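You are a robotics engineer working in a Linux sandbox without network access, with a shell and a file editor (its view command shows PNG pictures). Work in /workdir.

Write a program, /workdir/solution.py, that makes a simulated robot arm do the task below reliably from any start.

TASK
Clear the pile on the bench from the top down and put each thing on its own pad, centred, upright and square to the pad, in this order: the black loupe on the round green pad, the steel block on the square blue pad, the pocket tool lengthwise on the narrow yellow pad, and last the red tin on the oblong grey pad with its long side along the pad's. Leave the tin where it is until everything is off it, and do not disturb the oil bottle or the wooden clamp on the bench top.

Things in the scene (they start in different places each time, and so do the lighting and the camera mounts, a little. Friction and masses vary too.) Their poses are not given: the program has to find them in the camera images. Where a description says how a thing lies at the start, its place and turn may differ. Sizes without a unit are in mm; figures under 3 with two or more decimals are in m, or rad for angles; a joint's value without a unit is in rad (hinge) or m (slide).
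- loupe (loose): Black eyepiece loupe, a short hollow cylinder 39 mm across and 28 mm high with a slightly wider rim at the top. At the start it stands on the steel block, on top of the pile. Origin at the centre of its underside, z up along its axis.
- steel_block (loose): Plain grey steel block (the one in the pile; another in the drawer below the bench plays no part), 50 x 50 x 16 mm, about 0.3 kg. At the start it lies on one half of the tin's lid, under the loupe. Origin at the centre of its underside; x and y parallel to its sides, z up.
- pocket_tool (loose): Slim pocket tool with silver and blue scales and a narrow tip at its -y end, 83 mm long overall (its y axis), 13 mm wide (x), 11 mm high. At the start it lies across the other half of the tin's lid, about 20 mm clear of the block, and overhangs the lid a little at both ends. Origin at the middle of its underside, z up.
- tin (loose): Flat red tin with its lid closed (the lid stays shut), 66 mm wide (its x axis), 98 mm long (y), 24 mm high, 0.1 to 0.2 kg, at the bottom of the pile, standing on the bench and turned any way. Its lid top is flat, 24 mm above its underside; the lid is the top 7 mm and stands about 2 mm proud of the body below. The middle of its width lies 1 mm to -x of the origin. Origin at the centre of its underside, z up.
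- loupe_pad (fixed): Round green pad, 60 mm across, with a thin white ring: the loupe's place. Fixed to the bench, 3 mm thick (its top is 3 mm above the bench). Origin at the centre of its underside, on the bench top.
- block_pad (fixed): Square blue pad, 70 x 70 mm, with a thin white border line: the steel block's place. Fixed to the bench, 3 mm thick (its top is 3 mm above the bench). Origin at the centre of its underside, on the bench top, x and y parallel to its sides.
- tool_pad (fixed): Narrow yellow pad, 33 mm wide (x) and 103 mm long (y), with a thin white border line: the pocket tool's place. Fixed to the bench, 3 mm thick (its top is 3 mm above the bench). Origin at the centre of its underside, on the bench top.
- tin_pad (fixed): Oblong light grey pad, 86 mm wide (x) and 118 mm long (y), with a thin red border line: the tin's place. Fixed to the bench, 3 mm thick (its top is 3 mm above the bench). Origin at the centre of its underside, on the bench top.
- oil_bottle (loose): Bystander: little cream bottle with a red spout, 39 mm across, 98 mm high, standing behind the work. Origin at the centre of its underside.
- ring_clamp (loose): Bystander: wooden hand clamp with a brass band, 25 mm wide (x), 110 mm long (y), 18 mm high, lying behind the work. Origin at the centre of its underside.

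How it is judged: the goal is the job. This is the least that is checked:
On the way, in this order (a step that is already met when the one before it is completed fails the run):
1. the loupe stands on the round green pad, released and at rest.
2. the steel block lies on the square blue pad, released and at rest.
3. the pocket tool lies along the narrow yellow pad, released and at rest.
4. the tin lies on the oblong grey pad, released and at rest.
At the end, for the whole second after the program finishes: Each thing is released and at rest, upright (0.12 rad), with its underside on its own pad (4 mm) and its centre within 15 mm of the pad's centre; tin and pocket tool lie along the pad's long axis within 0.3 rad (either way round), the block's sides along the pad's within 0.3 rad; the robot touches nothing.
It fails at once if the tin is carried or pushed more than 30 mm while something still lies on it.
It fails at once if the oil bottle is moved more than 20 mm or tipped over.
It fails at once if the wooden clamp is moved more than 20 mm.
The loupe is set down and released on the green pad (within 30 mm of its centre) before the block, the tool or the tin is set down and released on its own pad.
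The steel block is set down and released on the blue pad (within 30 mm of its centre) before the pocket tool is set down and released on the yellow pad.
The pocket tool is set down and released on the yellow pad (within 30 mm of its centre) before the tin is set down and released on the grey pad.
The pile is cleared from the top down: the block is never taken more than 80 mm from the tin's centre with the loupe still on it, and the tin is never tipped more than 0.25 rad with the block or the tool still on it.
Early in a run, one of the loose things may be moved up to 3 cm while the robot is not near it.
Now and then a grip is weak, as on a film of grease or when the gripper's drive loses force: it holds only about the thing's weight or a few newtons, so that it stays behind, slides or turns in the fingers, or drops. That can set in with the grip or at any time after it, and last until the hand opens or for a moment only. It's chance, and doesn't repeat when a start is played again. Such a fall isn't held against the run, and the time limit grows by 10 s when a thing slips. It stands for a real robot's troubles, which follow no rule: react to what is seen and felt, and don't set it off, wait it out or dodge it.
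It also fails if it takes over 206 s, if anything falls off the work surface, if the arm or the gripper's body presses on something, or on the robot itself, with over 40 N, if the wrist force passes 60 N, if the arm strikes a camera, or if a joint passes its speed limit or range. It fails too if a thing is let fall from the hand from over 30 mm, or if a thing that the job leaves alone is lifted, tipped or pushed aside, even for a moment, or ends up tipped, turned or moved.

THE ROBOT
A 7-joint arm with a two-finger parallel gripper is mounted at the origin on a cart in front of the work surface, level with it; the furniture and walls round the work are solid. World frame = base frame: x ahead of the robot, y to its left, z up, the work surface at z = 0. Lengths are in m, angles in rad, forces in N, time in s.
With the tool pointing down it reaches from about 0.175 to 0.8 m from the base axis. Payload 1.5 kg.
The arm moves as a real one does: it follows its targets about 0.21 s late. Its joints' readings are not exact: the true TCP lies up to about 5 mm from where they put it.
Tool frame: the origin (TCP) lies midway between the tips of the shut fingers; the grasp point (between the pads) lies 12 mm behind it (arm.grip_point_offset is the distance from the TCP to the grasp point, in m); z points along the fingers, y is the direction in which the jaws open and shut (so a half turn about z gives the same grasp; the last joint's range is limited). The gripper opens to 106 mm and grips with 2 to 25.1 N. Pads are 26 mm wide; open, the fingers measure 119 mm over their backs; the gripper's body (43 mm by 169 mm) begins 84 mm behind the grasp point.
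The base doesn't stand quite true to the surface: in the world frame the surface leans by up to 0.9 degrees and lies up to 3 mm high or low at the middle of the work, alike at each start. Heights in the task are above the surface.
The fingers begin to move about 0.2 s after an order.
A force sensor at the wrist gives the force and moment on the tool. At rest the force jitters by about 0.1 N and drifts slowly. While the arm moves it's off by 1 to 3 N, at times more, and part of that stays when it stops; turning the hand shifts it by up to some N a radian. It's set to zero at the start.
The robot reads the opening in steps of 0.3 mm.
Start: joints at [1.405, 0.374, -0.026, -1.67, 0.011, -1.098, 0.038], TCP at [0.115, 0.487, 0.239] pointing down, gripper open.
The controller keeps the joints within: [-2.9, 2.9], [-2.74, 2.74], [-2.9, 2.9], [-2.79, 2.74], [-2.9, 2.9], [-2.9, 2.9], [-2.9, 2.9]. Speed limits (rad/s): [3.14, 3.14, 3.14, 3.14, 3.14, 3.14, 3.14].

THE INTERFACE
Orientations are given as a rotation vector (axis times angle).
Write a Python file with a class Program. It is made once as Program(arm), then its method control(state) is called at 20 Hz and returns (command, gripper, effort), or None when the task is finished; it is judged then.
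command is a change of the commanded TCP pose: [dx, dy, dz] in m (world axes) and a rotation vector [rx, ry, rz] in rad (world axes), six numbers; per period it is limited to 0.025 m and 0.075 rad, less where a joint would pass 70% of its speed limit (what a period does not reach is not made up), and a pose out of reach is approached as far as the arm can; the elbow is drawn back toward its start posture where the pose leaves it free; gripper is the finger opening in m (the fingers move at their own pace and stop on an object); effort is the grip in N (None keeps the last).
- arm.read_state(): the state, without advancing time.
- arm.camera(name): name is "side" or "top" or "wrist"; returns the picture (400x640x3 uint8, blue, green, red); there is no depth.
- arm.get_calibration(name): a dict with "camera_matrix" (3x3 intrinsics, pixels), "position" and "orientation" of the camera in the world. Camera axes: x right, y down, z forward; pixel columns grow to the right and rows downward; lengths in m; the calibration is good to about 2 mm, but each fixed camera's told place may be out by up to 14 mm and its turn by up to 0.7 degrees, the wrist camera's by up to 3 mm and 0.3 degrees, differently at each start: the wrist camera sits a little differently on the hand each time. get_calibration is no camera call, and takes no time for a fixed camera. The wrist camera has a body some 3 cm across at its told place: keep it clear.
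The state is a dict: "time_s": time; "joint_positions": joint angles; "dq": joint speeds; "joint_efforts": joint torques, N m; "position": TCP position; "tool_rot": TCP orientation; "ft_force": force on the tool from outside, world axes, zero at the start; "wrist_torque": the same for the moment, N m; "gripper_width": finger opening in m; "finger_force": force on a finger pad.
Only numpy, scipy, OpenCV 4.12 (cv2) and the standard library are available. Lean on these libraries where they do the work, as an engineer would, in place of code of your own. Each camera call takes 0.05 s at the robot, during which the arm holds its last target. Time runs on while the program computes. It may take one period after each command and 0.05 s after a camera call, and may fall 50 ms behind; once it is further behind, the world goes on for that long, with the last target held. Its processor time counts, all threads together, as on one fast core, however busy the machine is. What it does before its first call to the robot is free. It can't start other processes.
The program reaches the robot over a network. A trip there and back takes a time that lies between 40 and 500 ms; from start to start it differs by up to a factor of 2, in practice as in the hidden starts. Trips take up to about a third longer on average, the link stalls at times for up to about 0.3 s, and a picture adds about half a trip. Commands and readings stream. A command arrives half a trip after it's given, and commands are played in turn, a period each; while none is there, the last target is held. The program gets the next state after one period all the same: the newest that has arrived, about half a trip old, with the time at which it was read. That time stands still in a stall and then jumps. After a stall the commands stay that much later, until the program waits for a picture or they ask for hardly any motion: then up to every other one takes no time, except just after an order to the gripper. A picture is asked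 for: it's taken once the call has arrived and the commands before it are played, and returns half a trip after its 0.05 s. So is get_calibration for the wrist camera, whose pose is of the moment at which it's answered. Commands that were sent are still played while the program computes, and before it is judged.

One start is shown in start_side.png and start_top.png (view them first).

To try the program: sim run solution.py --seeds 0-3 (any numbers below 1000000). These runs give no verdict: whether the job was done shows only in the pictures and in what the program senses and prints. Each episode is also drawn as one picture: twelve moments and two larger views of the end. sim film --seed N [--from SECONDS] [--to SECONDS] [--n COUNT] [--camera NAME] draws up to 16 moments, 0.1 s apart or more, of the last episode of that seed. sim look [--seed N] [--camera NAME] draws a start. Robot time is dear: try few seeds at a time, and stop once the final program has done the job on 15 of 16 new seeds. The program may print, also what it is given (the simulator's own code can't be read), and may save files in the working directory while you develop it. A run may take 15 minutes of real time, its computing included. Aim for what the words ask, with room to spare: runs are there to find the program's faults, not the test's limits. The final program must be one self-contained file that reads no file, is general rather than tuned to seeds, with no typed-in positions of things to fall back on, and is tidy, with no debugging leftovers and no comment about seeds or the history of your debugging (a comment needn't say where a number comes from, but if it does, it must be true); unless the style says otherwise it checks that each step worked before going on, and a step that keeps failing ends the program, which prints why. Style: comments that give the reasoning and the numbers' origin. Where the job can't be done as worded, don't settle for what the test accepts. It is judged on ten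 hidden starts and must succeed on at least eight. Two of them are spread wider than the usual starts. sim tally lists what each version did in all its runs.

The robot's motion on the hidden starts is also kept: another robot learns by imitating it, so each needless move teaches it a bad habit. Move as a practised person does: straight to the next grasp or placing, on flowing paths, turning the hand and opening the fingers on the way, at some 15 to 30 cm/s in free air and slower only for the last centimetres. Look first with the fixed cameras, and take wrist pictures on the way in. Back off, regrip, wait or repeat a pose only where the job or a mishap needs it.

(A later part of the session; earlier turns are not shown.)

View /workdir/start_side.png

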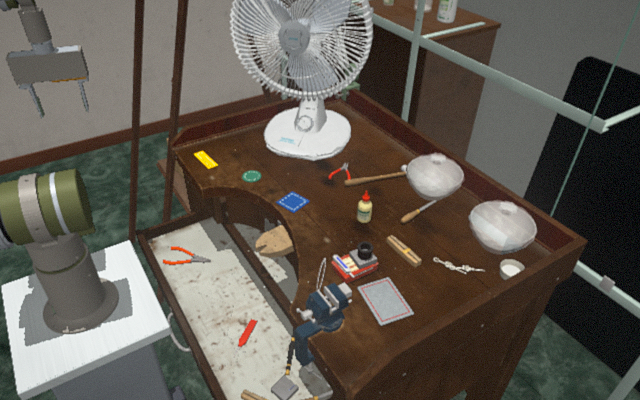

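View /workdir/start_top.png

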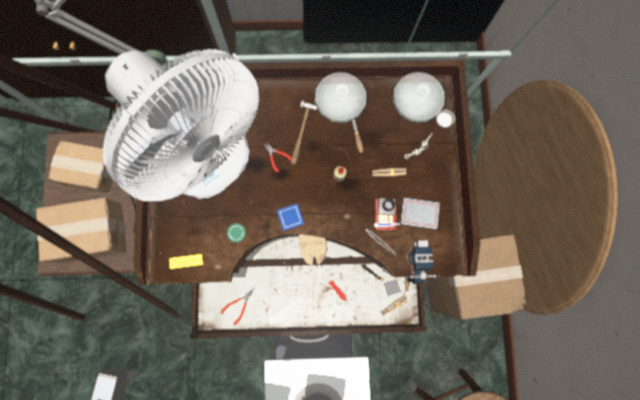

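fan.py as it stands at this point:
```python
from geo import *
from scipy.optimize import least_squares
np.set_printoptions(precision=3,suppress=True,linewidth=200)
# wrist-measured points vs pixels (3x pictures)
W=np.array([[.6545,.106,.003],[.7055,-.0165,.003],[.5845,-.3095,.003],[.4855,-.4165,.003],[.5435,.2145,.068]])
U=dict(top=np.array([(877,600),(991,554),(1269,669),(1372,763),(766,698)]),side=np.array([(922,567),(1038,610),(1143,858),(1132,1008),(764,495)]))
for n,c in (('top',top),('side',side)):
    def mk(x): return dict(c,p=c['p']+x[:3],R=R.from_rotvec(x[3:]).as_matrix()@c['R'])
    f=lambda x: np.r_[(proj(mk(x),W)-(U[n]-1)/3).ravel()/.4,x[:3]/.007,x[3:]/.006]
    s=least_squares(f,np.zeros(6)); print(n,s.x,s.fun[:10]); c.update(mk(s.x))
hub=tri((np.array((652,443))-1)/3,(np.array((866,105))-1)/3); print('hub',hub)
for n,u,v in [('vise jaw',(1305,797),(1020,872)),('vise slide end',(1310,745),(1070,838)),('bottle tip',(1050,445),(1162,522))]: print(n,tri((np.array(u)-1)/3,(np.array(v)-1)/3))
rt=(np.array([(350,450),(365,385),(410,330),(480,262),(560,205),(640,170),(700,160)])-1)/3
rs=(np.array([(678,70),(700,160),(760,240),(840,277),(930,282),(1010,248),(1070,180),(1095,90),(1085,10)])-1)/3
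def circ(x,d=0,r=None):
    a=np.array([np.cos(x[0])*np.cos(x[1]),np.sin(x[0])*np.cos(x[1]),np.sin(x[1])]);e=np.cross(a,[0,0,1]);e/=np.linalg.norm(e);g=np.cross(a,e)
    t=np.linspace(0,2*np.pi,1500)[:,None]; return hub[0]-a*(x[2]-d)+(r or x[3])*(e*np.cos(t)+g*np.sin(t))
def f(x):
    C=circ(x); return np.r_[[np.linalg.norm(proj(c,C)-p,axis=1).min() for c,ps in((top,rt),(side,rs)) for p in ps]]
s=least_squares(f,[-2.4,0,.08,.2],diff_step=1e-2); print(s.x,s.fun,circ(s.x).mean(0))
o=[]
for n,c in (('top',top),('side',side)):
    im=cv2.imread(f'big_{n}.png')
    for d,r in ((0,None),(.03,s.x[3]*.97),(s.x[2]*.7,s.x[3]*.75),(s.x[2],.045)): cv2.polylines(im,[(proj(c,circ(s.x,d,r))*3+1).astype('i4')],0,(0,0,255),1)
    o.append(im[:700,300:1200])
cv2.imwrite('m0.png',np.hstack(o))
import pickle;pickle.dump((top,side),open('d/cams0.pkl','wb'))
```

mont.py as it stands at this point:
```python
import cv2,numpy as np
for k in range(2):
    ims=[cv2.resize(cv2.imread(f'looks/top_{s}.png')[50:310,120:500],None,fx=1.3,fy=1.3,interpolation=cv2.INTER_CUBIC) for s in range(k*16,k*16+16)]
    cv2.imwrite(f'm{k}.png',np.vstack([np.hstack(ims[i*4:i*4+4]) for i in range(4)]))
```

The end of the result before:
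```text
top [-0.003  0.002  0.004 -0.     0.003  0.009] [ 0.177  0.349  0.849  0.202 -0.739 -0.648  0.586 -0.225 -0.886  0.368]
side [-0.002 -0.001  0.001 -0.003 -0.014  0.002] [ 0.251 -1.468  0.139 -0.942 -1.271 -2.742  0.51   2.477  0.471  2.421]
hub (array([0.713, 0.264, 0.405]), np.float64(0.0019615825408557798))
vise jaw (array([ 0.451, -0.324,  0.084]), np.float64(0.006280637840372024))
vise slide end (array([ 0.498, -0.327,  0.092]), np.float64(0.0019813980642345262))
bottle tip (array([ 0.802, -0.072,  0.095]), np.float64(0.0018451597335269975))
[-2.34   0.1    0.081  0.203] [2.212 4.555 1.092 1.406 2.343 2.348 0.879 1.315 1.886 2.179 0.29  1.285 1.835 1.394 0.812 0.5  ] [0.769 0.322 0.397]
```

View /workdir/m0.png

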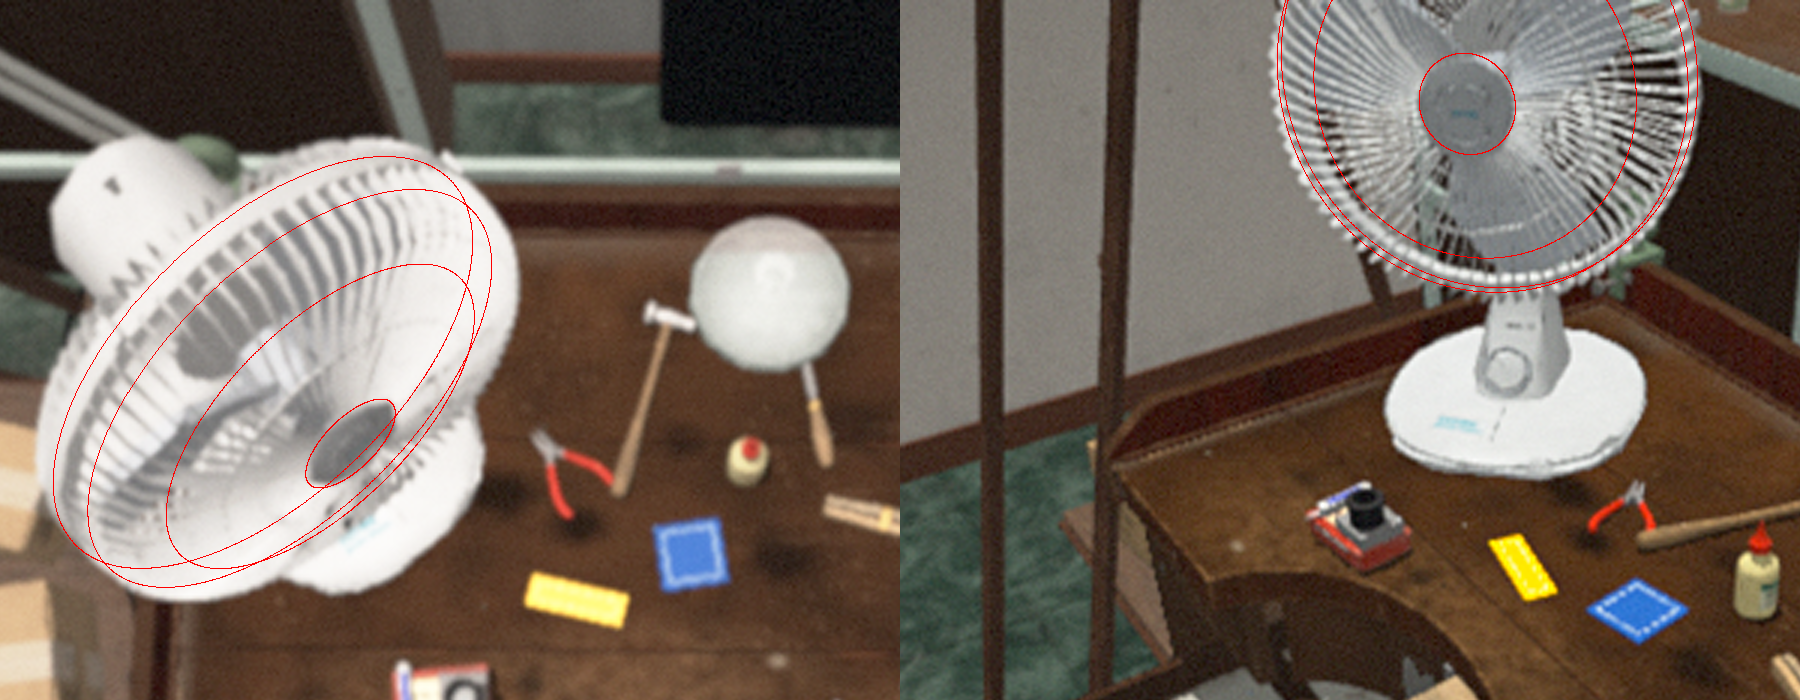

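```bash
cd /workdir; cat > part_see.py <<'E'
from dataclasses import dataclass, field, replace
from functools import cached_property

import cv2
import numpy as np
from scipy.optimize import least_squares
from scipy.spatial.transform import Rotation

cv2.setNumThreads(1)  # all threads' time is charged, so more of them gain nothing


# ------------------------------------------------------------------ geometry

def rot2(angle):
    c, s = np.cos(angle), np.sin(angle)
    return np.array([[c, -s], [s, c]])


def wrap(angle, period=2 * np.pi):
    return (angle + period / 2) % period - period / 2


def rectangle(width, length, y=0.0):
    """Corners, anticlockwise, of a rectangle centred on (0, y)."""
    return np.array([[-1, -1], [1, -1], [1, 1], [-1, 1]]) * [width / 2, length / 2] + [0, y]


def circle(radius, y=0.0):
    a = np.linspace(0, 2 * np.pi, 36, endpoint=False)
    return radius * np.c_[np.cos(a), np.sin(a)] + [0, y]


def along(polygon, step=0.002):
    """Points about `step` apart on a polygon's sides, and the sides' directions there."""
    points, directions = [], []
    for a, b in zip(polygon, np.roll(polygon, -1, axis=0)):
        length = np.linalg.norm(b - a)
        n = max(1, int(length / step))
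        points += [a + (b - a) * (i + 0.5) / n for i in range(n)]
        directions += [(b - a) / length] * n
    return np.array(points), np.array(directions)


def outside_by(polygon, points):
    """How far points lie beyond the sides of a convex, anticlockwise polygon (< 0: inside)."""
    sides = np.roll(polygon, -1, axis=0) - polygon
    normals = sides[:, ::-1] * [1, -1] / np.linalg.norm(sides, axis=1, keepdims=True)
    return (points @ normals.T - (polygon * normals).sum(1)).max(-1)


@dataclass(frozen=True)
class Pose:
    """Where an upright thing is: the centre of its underside and its turn about the vertical."""
    xy: np.ndarray
    z: float
    yaw: float = 0.0

    def world(self, points):
        """The thing's own x, y (and z, if given) in the world."""
        points = np.asarray(points, float)
        flat = points[..., :2] @ rot2(self.yaw).T + self.xy
        return np.concatenate([flat, points[..., 2:] + self.z], axis=-1)


# -------------------------------------------------------------------- shapes

@dataclass(frozen=True, eq=False)
class Shape:
    """What the cameras look for. Sizes are the task's; markings were measured in wrist pictures."""
    name: str
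    outline: np.ndarray  # of the top face
    height: float
    symmetry: float      # the turn after which it looks the same; 0 if round
    patches: list        # (colour, polygon, hole or None, weight): colour expected (+) or not (-)
    edges: list          # (polygon, height): lines that show as edges

    @cached_property
    def edge_points(self):
        parts = [(*along(polygon), z) for polygon, z in self.edges]
        points = np.vstack([np.c_[p, np.full(len(p), z)] for p, _, z in parts])
        directions = np.vstack([np.c_[d, np.zeros(len(d))] for _, d, _ in parts])
        return points, directions

    @cached_property
    def radius(self):
        return np.linalg.norm(self.outline, axis=1).max()


def pad_shape(name, colour, outline, surround, symmetry):
    patches = [(colour, outline, None, 0.6), (colour, surround, outline, -0.4)]
    return Shape(name, outline, PAD_HEIGHT, symmetry, patches, [(outline, PAD_HEIGHT)])


def oblong_pad(name, colour, width, length):
    return pad_shape(name, colour, rectangle(width, length), rectangle(width + 0.02, length + 0.02),
                     np.pi / 2 if width == length else np.pi)


PAD_HEIGHT = 0.003
GREEN_PAD = pad_shape("green pad", "green", circle(0.030), circle(0.040), 0)
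BLUE_PAD = oblong_pad("blue pad", "blue", 0.070, 0.070)
YELLOW_PAD = oblong_pad("yellow pad", "yellow", 0.033, 0.103)
GREY_PAD = oblong_pad("grey pad", "pale", 0.086, 0.118)

RIM, BORE = circle(0.0195), circle(0.0122)
LOUPE = Shape("loupe", RIM, 0.028, 0,
              [("black", RIM, BORE, 0.6), ("grey", circle(0.008), None, 0.25),
               ("black", circle(0.008), None, -0.15)],
              [(RIM, 0.028), (BORE, 0.028), (circle(0.017), 0.0)])

SQUARE = rectangle(0.050, 0.050)
BLOCK = Shape("steel block", SQUARE, 0.016, np.pi / 2,
              [("grey", SQUARE, None, 0.6), ("grey", rectangle(0.070, 0.070), SQUARE, -0.4)],
              [(SQUARE, 0.016), (SQUARE, 0.0)])

# The tool's body lies toward +y; only the thin tip reaches to -y.
BODY = rectangle(0.013, 0.060, 0.010)
INLAY = rectangle(0.0058, 0.042, 0.010)
TOOL = Shape("pocket tool", rectangle(0.013, 0.083), 0.011, 2 * np.pi,
             [("violet", INLAY, None, 0.45), ("grey", BODY, INLAY, 0.25),
              ("violet", rectangle(0.020, 0.066, 0.010), INLAY, -0.15),
              ("grey", rectangle(0.004, 0.014, -0.030), None, 0.08),
              ("grey", rectangle(0.004, 0.014, 0.050), None, -0.07)],
             [(INLAY, 0.011), (rectangle(0.012, 0.056, 0.010), 0.0105)])

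# The lid is 64 mm wide about the origin; the hinge makes up the tin's 66 mm.
LID, LABEL = rectangle(0.064, 0.098), rectangle(0.046, 0.074)
TIN = Shape("tin", LID, 0.024, np.pi,
            [("red", LID, LABEL, 0.6), ("red", rectangle(0.084, 0.118), LID, -0.25),
             ("red", LABEL, None, -0.15)],
            [(LID, 0.024)])

# The whole pile as the top camera sees it, with the loupe toward +y.
LOUPE_IN_PILE = 0.023
PILE = Shape("pile", LID, 0.040, 2 * np.pi,
             [("red", LID, rectangle(0.048, 0.082), 0.3),
              ("bright", rectangle(0.046, 0.034, -0.020), None, 0.25),
              ("black", circle(0.020, LOUPE_IN_PILE), circle(0.011, LOUPE_IN_PILE), 0.2),
              ("bright", rectangle(0.104, 0.138), rectangle(0.084, 0.118), -0.25)], [])

# From above: a red spout in a cream ring. The spout's foot is at about this height.
BOTTLE = Shape("oil bottle", circle(0.0195), 0.075, 0,
               [("red", circle(0.008), None, 0.3), ("cream", circle(0.020), circle(0.011), 0.4),
                ("bright", circle(0.042), circle(0.030), -0.3)], [])


# -------------------------------------------------------------------- vision

class View:
    """A picture, the pose of the camera that took it, and the pixels the hand hides."""

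    def __init__(self, image, matrix, position, rotation):
        self.image, self.matrix, self.position, self.rotation = image, matrix, position, rotation
        self.hidden = np.zeros(image.shape[:2], np.uint8)
        self.colours = {}

    def project(self, points):
        q = (points - self.position) @ self.rotation @ self.matrix.T
        return q[..., :2] / q[..., 2:]

    def hide(self, points):
        """Ignore the pixels behind the convex body that these world points span."""
        hull = cv2.convexHull(np.round(self.project(points)).astype(np.int32))
        cv2.fillConvexPoly(self.hidden, hull, 1)

    def sees(self, pixels):
        pixels = pixels.astype(np.float32).reshape(-1, 1, 2)
        return cv2.remap(self.hidden, pixels, None, cv2.INTER_NEAREST, borderValue=1).ravel() == 0

    @cached_property
    def smooth(self):
        return cv2.GaussianBlur(self.image, (0, 0), 0.7)

    @cached_property
    def hsv(self):
        return cv2.split(cv2.cvtColor(self.smooth, cv2.COLOR_BGR2HSV))

    def colour(self, name):
        """+1 where a pixel has the colour, -1 where not, 0 where hidden.

        The classes go by hue and saturation, which survive the hand's shadow and the automatic
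        exposure. The bench's own brown has a hue of about 8 to 16.
        """
        if name not in self.colours:
            h, s, v = self.hsv
            mask = {
                "green": lambda: (h > 55) & (h < 92) & (s > 40) & (v > 50),
                "blue": lambda: (h > 88) & (h < 116) & (s > 70) & (v > 80),
                "violet": lambda: (h > 110) & (h < 130) & (s > 70) & (v > 50),
                "yellow": lambda: (h > 19) & (h < 36) & (s > 95) & (v > 90),
                "cream": lambda: (h > 17) & (h < 40) & (s > 35) & (s < 130) & (v > 110),
                "red": lambda: ((h < 7) | (h > 168)) & (s > 70) & (v > 70),
                "pale": lambda: (s < 55) & (v > 70),
                "grey": lambda: (s < 32) & (v > 55),
                "black": lambda: (s < 75) & (v < 100) | (v < 25),
                "bright": lambda: v > 150,
            }[name]()
            self.colours[name] = np.where(mask, np.float32(1), np.float32(-1))
        return self.colours[name] * (1 - self.hidden)

    def match(self, shape, guess, reach, turn=np.pi, cell=0.002):
        """Best (score, pose) within `reach` and `turn` of a guess, by the shape's colour patches.

        The picture is redrawn as a map of the plane of the shape's top face, where the shape has
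        its true size, and the patches are slid over it. A perfect match scores 1.
        """
        half = int(max(np.linalg.norm(p[1], axis=1).max() for p in shape.patches) / cell) + 1
        steps = (np.broadcast_to(reach, 2) / cell).astype(int)
        axes = [guess.xy[i] + cell * np.arange(-steps[i] - half, steps[i] + half + 1) for i in (0, 1)]
        x, y = np.meshgrid(*axes)
        grid = self.project(np.dstack([x, y, np.full_like(x, guess.z + shape.height)]))
        maps = {name: cv2.remap(self.colour(name), grid.astype(np.float32), None, cv2.INTER_LINEAR)
                for name in {p[0] for p in shape.patches}}
        span = min(turn, shape.symmetry / 2)
        best = (-np.inf, None)
        for yaw in guess.yaw + np.linspace(-span, span, 1 + 2 * int(np.ceil(span / 0.13))):
            stencils = dict.fromkeys(maps, 0)
            for name, polygon, hole, weight in shape.patches:
                patch = np.zeros((2 * half + 1,) * 2, np.float32)
                for figure, value in ((polygon, 1), (hole, 0)):
                    if figure is not None:
                        corners = np.round((figure @ rot2(yaw).T / cell + half) * 16)
                        cv2.fillConvexPoly(patch, corners.astype(np.int32), value, shift=4)
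                stencils[name] = stencils[name] + patch * np.float32(weight / patch.sum())
            scores = sum(cv2.matchTemplate(maps[n], stencils[n], cv2.TM_CCORR) for n in maps)
            _, score, _, at = cv2.minMaxLoc(scores)
            if score > best[0]:
                best = (score, Pose(guess.xy + cell * (at - steps), guess.z, yaw))
        return best

    def visible_edges(self, shape, pose):
        """The shape's edge points in view at this pose, their pixels and the edges' normals."""
        points, directions = shape.edge_points
        eye = np.r_[(self.position[:2] - pose.xy) @ rot2(pose.yaw), self.position[2] - pose.z]
        # A point at the foot shows only if its line of sight passes beside the top face.
        rise = (shape.height - points[:, 2:]) / (eye[2] - points[:, 2:])
        crossing = (points + (eye - points) * rise)[:, :2]
        keep = (points[:, 2] > 0) | (outside_by(shape.outline, crossing) > 0.0015)
        pixels = self.project(pose.world(points))
        keep &= self.sees(pixels)
        tangents = self.project(pose.world(points + 0.001 * directions)) - pixels
        normals = tangents[:, ::-1] * [1, -1] / np.linalg.norm(tangents, axis=1, keepdims=True)
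        return points[keep], pixels[keep], normals[keep]

    def contrast(self, pixels, normals, reach):
        """Relative colour change across each edge, at offsets up to `reach` pixels either way."""
        offsets = np.arange(-reach - 1, reach + 1.1, 0.5)
        at = pixels[:, None] + offsets[:, None] * normals[:, None]
        colours = cv2.remap(self.smooth, at.astype(np.float32), None, cv2.INTER_LINEAR,
                            borderMode=cv2.BORDER_REPLICATE).astype(np.float32)
        change = np.abs(colours[:, 4:] - colours[:, :-4]).max(axis=2)
        return offsets[2:-2], change / (colours.mean(axis=(1, 2))[:, None] + 30)

    def fit(self, shape, guess):
        """Refine a pose, height too, on the picture's edges: (share of edge confirmed, pose)."""
        points, pixels, normals = self.visible_edges(shape, guess)
        if len(points) < 20:
            return 0.0, guess

        # First try small shifts and turns of the outline as a whole, so that single points
        # can't latch on to a shadow or a side face beside their true edge.
        offsets, strength = self.contrast(pixels, normals, 18)
        strength = np.minimum(strength, 0.5)
        shifts = np.arange(-0.005, 0.0051, 0.0007)
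        turns = np.arange(-0.09, 0.091, 0.03) if shape.symmetry else [0.0]
        trials = np.stack(np.meshgrid(shifts, shifts, [-0.004, 0, 0.004], turns), -1).reshape(-1, 4)

        def moved(d):
            return Pose(guess.xy + d[:2], guess.z + d[2], guess.yaw + d[3])

        def across(d, points, pixels, normals):
            return ((self.project(moved(d).world(points)) - pixels) * normals).sum(1)

        slopes = np.array([across(d, points, pixels, normals) for d in np.eye(4) * 1e-4]) / 1e-4
        index = np.clip(np.round((trials @ slopes - offsets[0]) * 2).astype(int), 0, len(offsets) - 1)
        change = trials[strength[np.arange(len(points)), index].sum(1).argmax()]

        for reach in (3, 2):
            points, pixels, normals = self.visible_edges(shape, moved(change))
            if len(points) < 20:
                return 0.0, guess
            offsets, strength = self.contrast(pixels, normals, reach)
            peak = strength.argmax(1)
            real = (strength.max(1) > 0.12) & (peak > 0) & (peak < len(offsets) - 1)
            found = (points[real], (pixels + offsets[peak, None] * normals)[real], normals[real])
            # The weak pull toward the guess only matters for what the edges leave open.
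            change = least_squares(lambda d: np.r_[across(d, *found), d / [0.02, 0.02, 0.005, 0.3]],
                                   change, loss="cauchy", f_scale=0.7, x_scale=[1, 1, 3, 30],
                                   xtol=1e-3, ftol=1e-3, max_nfev=12).x
        return (np.abs(across(change, *found)) < 1.0).sum() / len(points), moved(change)
E
cat > t_top.py <<E
from part_see import *
import pickle,time
np.set_printoptions(precision=3,suppress=True,linewidth=200)
top,_=pickle.load(open('d/cams0.pkl','rb'))
ref=cv2.cvtColor(cv2.imread('looks/top_0.png'),6); sift=cv2.SIFT_create()
m=np.zeros_like(ref); m[60:290,140:490]=1; m[40:205,100:275]=0
k0,d0=sift.detectAndCompute(ref,m)
res=[];tiles=[]
for s in range(120):
    im=cv2.imread(f'looks/top_{s}.png'); g=cv2.cvtColor(im,6)
    k,d=sift.detectAndCompute(g,None); ms=[a for a,b in cv2.BFMatcher().knnMatch(d0,d,2) if a.distance<.75*b.distance]
    H,_=cv2.estimateAffinePartial2D(np.float32([k[a.trainIdx].pt for a in ms]),np.float32([k0[a.queryIdx].pt for a in ms]),ransacReprojThreshold=1.5)
    v=View(cv2.warpAffine(im,H,(640,400)),top['K'],top['p'],top['R']); t=time.process_time()
    r=[v.match(sh,Pose(np.array([.63,0]),0),(.23,.48),cell=.003) for sh in (GREEN_PAD,BLUE_PAD,YELLOW_PAD,GREY_PAD,PILE)]
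    r.append(v.match(BOTTLE,Pose(np.array([.7,0]),0),(.25,.48),cell=.003))
    t=time.process_time()-t
    res.append([[a,*p.xy,p.yaw] for a,p in r])
    o=cv2.resize(v.image,None,fx=1.,fy=1.)
    for sh,(a,p) in zip((GREEN_PAD,BLUE_PAD,YELLOW_PAD,GREY_PAD,PILE,BOTTLE),r):
        cv2.polylines(o,[np.round(v.project(p.world(np.c_[sh.outline,np.full(len(sh.outline),sh.height)]))).astype('i4')],1,(255,0,255))
    cv2.circle(o,np.round(v.project(r[4][1].world([0,.023,.05]))).astype(int),2,(0,255,0),-1)
    cv2.putText(o,str(s),(160,160),0,.5,(0,0,255))
    tiles.append(o[140:285,150:470])
res=np.array(res); print(t); print('min score',res[:,:,0].min(0),res[:,:,0].argmin(0),np.median(res[:,:,0],0))
print('xy',res[:,:,1].min(0),res[:,:,1].max(0),res[:,:,2].min(0),res[:,:,2].max(0),'r',np.hypot(res[:,:,1],res[:,:,2]).max(0))
d=.7*(.713-res[:,:5,1])+.71*(.264-res[:,:5,2])
for i in np.argsort(d.ravel())[:16]: print('fan',divmod(i,5),d.ravel()[i].round(3),res[i//5,i%5])
d=np.linalg.norm(res[:,:5,1:3]-res[:,5:,1:3],axis=2)
for i in np.argsort(d.ravel())[:16]: print('bottle',divmod(i,5),d.ravel()[i].round(3),res[i//5,i%5])
d=outside_by(rectangle(.115,.065)+[.447,-.33],res[:,:5,1:3])
for i in np.argsort(d.ravel())[:16]: print('vise',divmod(i,5),d.ravel()[i].round(3),res[i//5,i%5])
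np.save('d/tops.npy',res)
for k in range(2): cv2.imwrite(f'm{k}.png',np.vstack([np.hstack(tiles[k*60+i*6:k*60+i*6+6]) for i in range(10)]))
E
python3 t_top.py
```

View /workdir/m0.png

View /workdir/m1.png

```text
0.36093602700000815
min score [0.53  0.826 0.195 0.697 0.258 0.161] [ 71  61 106  15 117  54] [0.868 0.894 0.847 0.844 0.404 0.371]
xy [0.435 0.462 0.444 0.447 0.453 0.73 ] [0.717 0.711 0.711 0.708 0.69  0.814] [-0.42  -0.414 -0.39  -0.387 -0.39  -0.117] [0.414 0.438 0.435 0.426 0.432 0.117] r [0.718 0.719 0.718 0.719 0.712 0.817]
fan (np.int64(102), np.int64(2)) -0.021 [0.884 0.57  0.435 0.362]
fan (np.int64(11), np.int64(0)) -0.006 [0.894 0.57  0.414 0.   ]
fan (np.int64(26), np.int64(1)) 0.004 [ 0.896  0.549  0.42  -0.224]
fan (np.int64(36), np.int64(0)) 0.004 [0.852 0.576 0.393 0.   ]
fan (np.int64(9), np.int64(3)) 0.013 [0.886 0.552 0.405 0.242]
fan (np.int64(13), np.int64(3)) 0.013 [0.816 0.558 0.399 0.362]
fan (np.int64(60), np.int64(3)) 0.017 [0.883 0.579 0.372 0.362]
fan (np.int64(19), np.int64(1)) 0.019 [0.864 0.51  0.438 0.112]
fan (np.int64(110), np.int64(1)) 0.021 [0.907 0.549 0.396 0.112]
fan (np.int64(35), np.int64(2)) 0.027 [ 0.859  0.507  0.429 -0.362]
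fan (np.int64(86), np.int64(2)) 0.031 [0.866 0.51  0.42  0.121]
fan (np.int64(84), np.int64(3)) 0.032 [0.854 0.549 0.381 0.242]
fan (np.int64(31), np.int64(1)) 0.034 [ 0.926  0.516  0.411 -0.224]
fan (np.int64(70), np.int64(4)) 0.035 [ 0.372  0.492  0.432 -0.88 ]
fan (np.int64(6), np.int64(0)) 0.036 [0.875 0.522 0.402 0.   ]
fan (np.int64(38), np.int64(1)) 0.036 [0.895 0.528 0.396 0.   ]
bottle (np.int64(31), np.int64(2)) 0.067 [ 0.628  0.708 -0.03  -0.242]
bottle (np.int64(36), np.int64(4)) 0.086 [ 0.368  0.666  0.021 -0.503]
bottle (np.int64(98), np.int64(0)) 0.086 [ 0.899  0.702 -0.108  0.   ]
bottle (np.int64(81), np.int64(0)) 0.089 [ 0.875  0.681 -0.093  0.   ]
bottle (np.int64(25), np.int64(0)) 0.09 [ 0.841  0.717 -0.003  0.   ]
bottle (np.int64(84), np.int64(0)) 0.091 [ 0.88   0.699 -0.048  0.   ]
bottle (np.int64(5), np.int64(0)) 0.091 [ 0.891  0.693 -0.042  0.   ]
bottle (np.int64(63), np.int64(3)) 0.092 [ 0.84   0.657 -0.075  0.   ]
bottle (np.int64(83), np.int64(0)) 0.094 [ 0.862  0.708 -0.03   0.   ]
bottle (np.int64(43), np.int64(3)) 0.097 [ 0.837  0.684 -0.063  0.242]
bottle (np.int64(11), np.int64(1)) 0.098 [ 0.903  0.684 -0.069 -0.224]
bottle (np.int64(85), np.int64(1)) 0.098 [ 0.909  0.684 -0.09   0.112]
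bottle (np.int64(117), np.int64(1)) 0.099 [ 0.902  0.702 -0.099 -0.112]
bottle (np.int64(82), np.int64(4)) 0.1 [ 0.433  0.654 -0.129 -0.88 ]
bottle (np.int64(80), np.int64(3)) 0.1 [ 0.793  0.66  -0.102  0.   ]
bottle (np.int64(115), np.int64(0)) 0.1 [ 0.909  0.672 -0.162  0.   ]
vise (np.int64(32), np.int64(2)) 0.02 [ 0.805  0.525 -0.315  0.   ]
vise (np.int64(2), np.int64(2)) 0.02 [ 0.858  0.525 -0.324  0.121]
vise (np.int64(104), np.int64(2)) 0.02 [ 0.908  0.525 -0.333  0.   ]
vise (np.int64(1), np.int64(0)) 0.021 [ 0.793  0.525 -0.276  0.   ]
vise (np.int64(71), np.int64(0)) 0.023 [ 0.53   0.528 -0.375  0.   ]
vise (np.int64(14), np.int64(1)) 0.029 [ 0.842  0.534 -0.384  0.224]
vise (np.int64(74), np.int64(2)) 0.029 [ 0.888  0.534 -0.384 -0.362]
vise (np.int64(110), np.int64(0)) 0.03 [ 0.834  0.525 -0.393  0.   ]
vise (np.int64(61), np.int64(1)) 0.03 [ 0.826  0.519 -0.393  0.337]
vise (np.int64(81), np.int64(2)) 0.032 [ 0.848  0.537 -0.324  0.121]
vise (np.int64(54), np.int64(0)) 0.032 [ 0.88   0.537 -0.282  0.   ]
vise (np.int64(70), np.int64(0)) 0.035 [ 0.884  0.54  -0.321  0.   ]
vise (np.int64(95), np.int64(1)) 0.035 [ 0.894  0.54  -0.291  0.224]
vise (np.int64(114), np.int64(0)) 0.036 [ 0.822  0.477 -0.399  0.   ]
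vise (np.int64(118), np.int64(2)) 0.038 [ 0.779  0.543 -0.366  0.121]
vise (np.int64(102), np.int64(3)) 0.038 [ 0.795  0.543 -0.348 -0.121]
```

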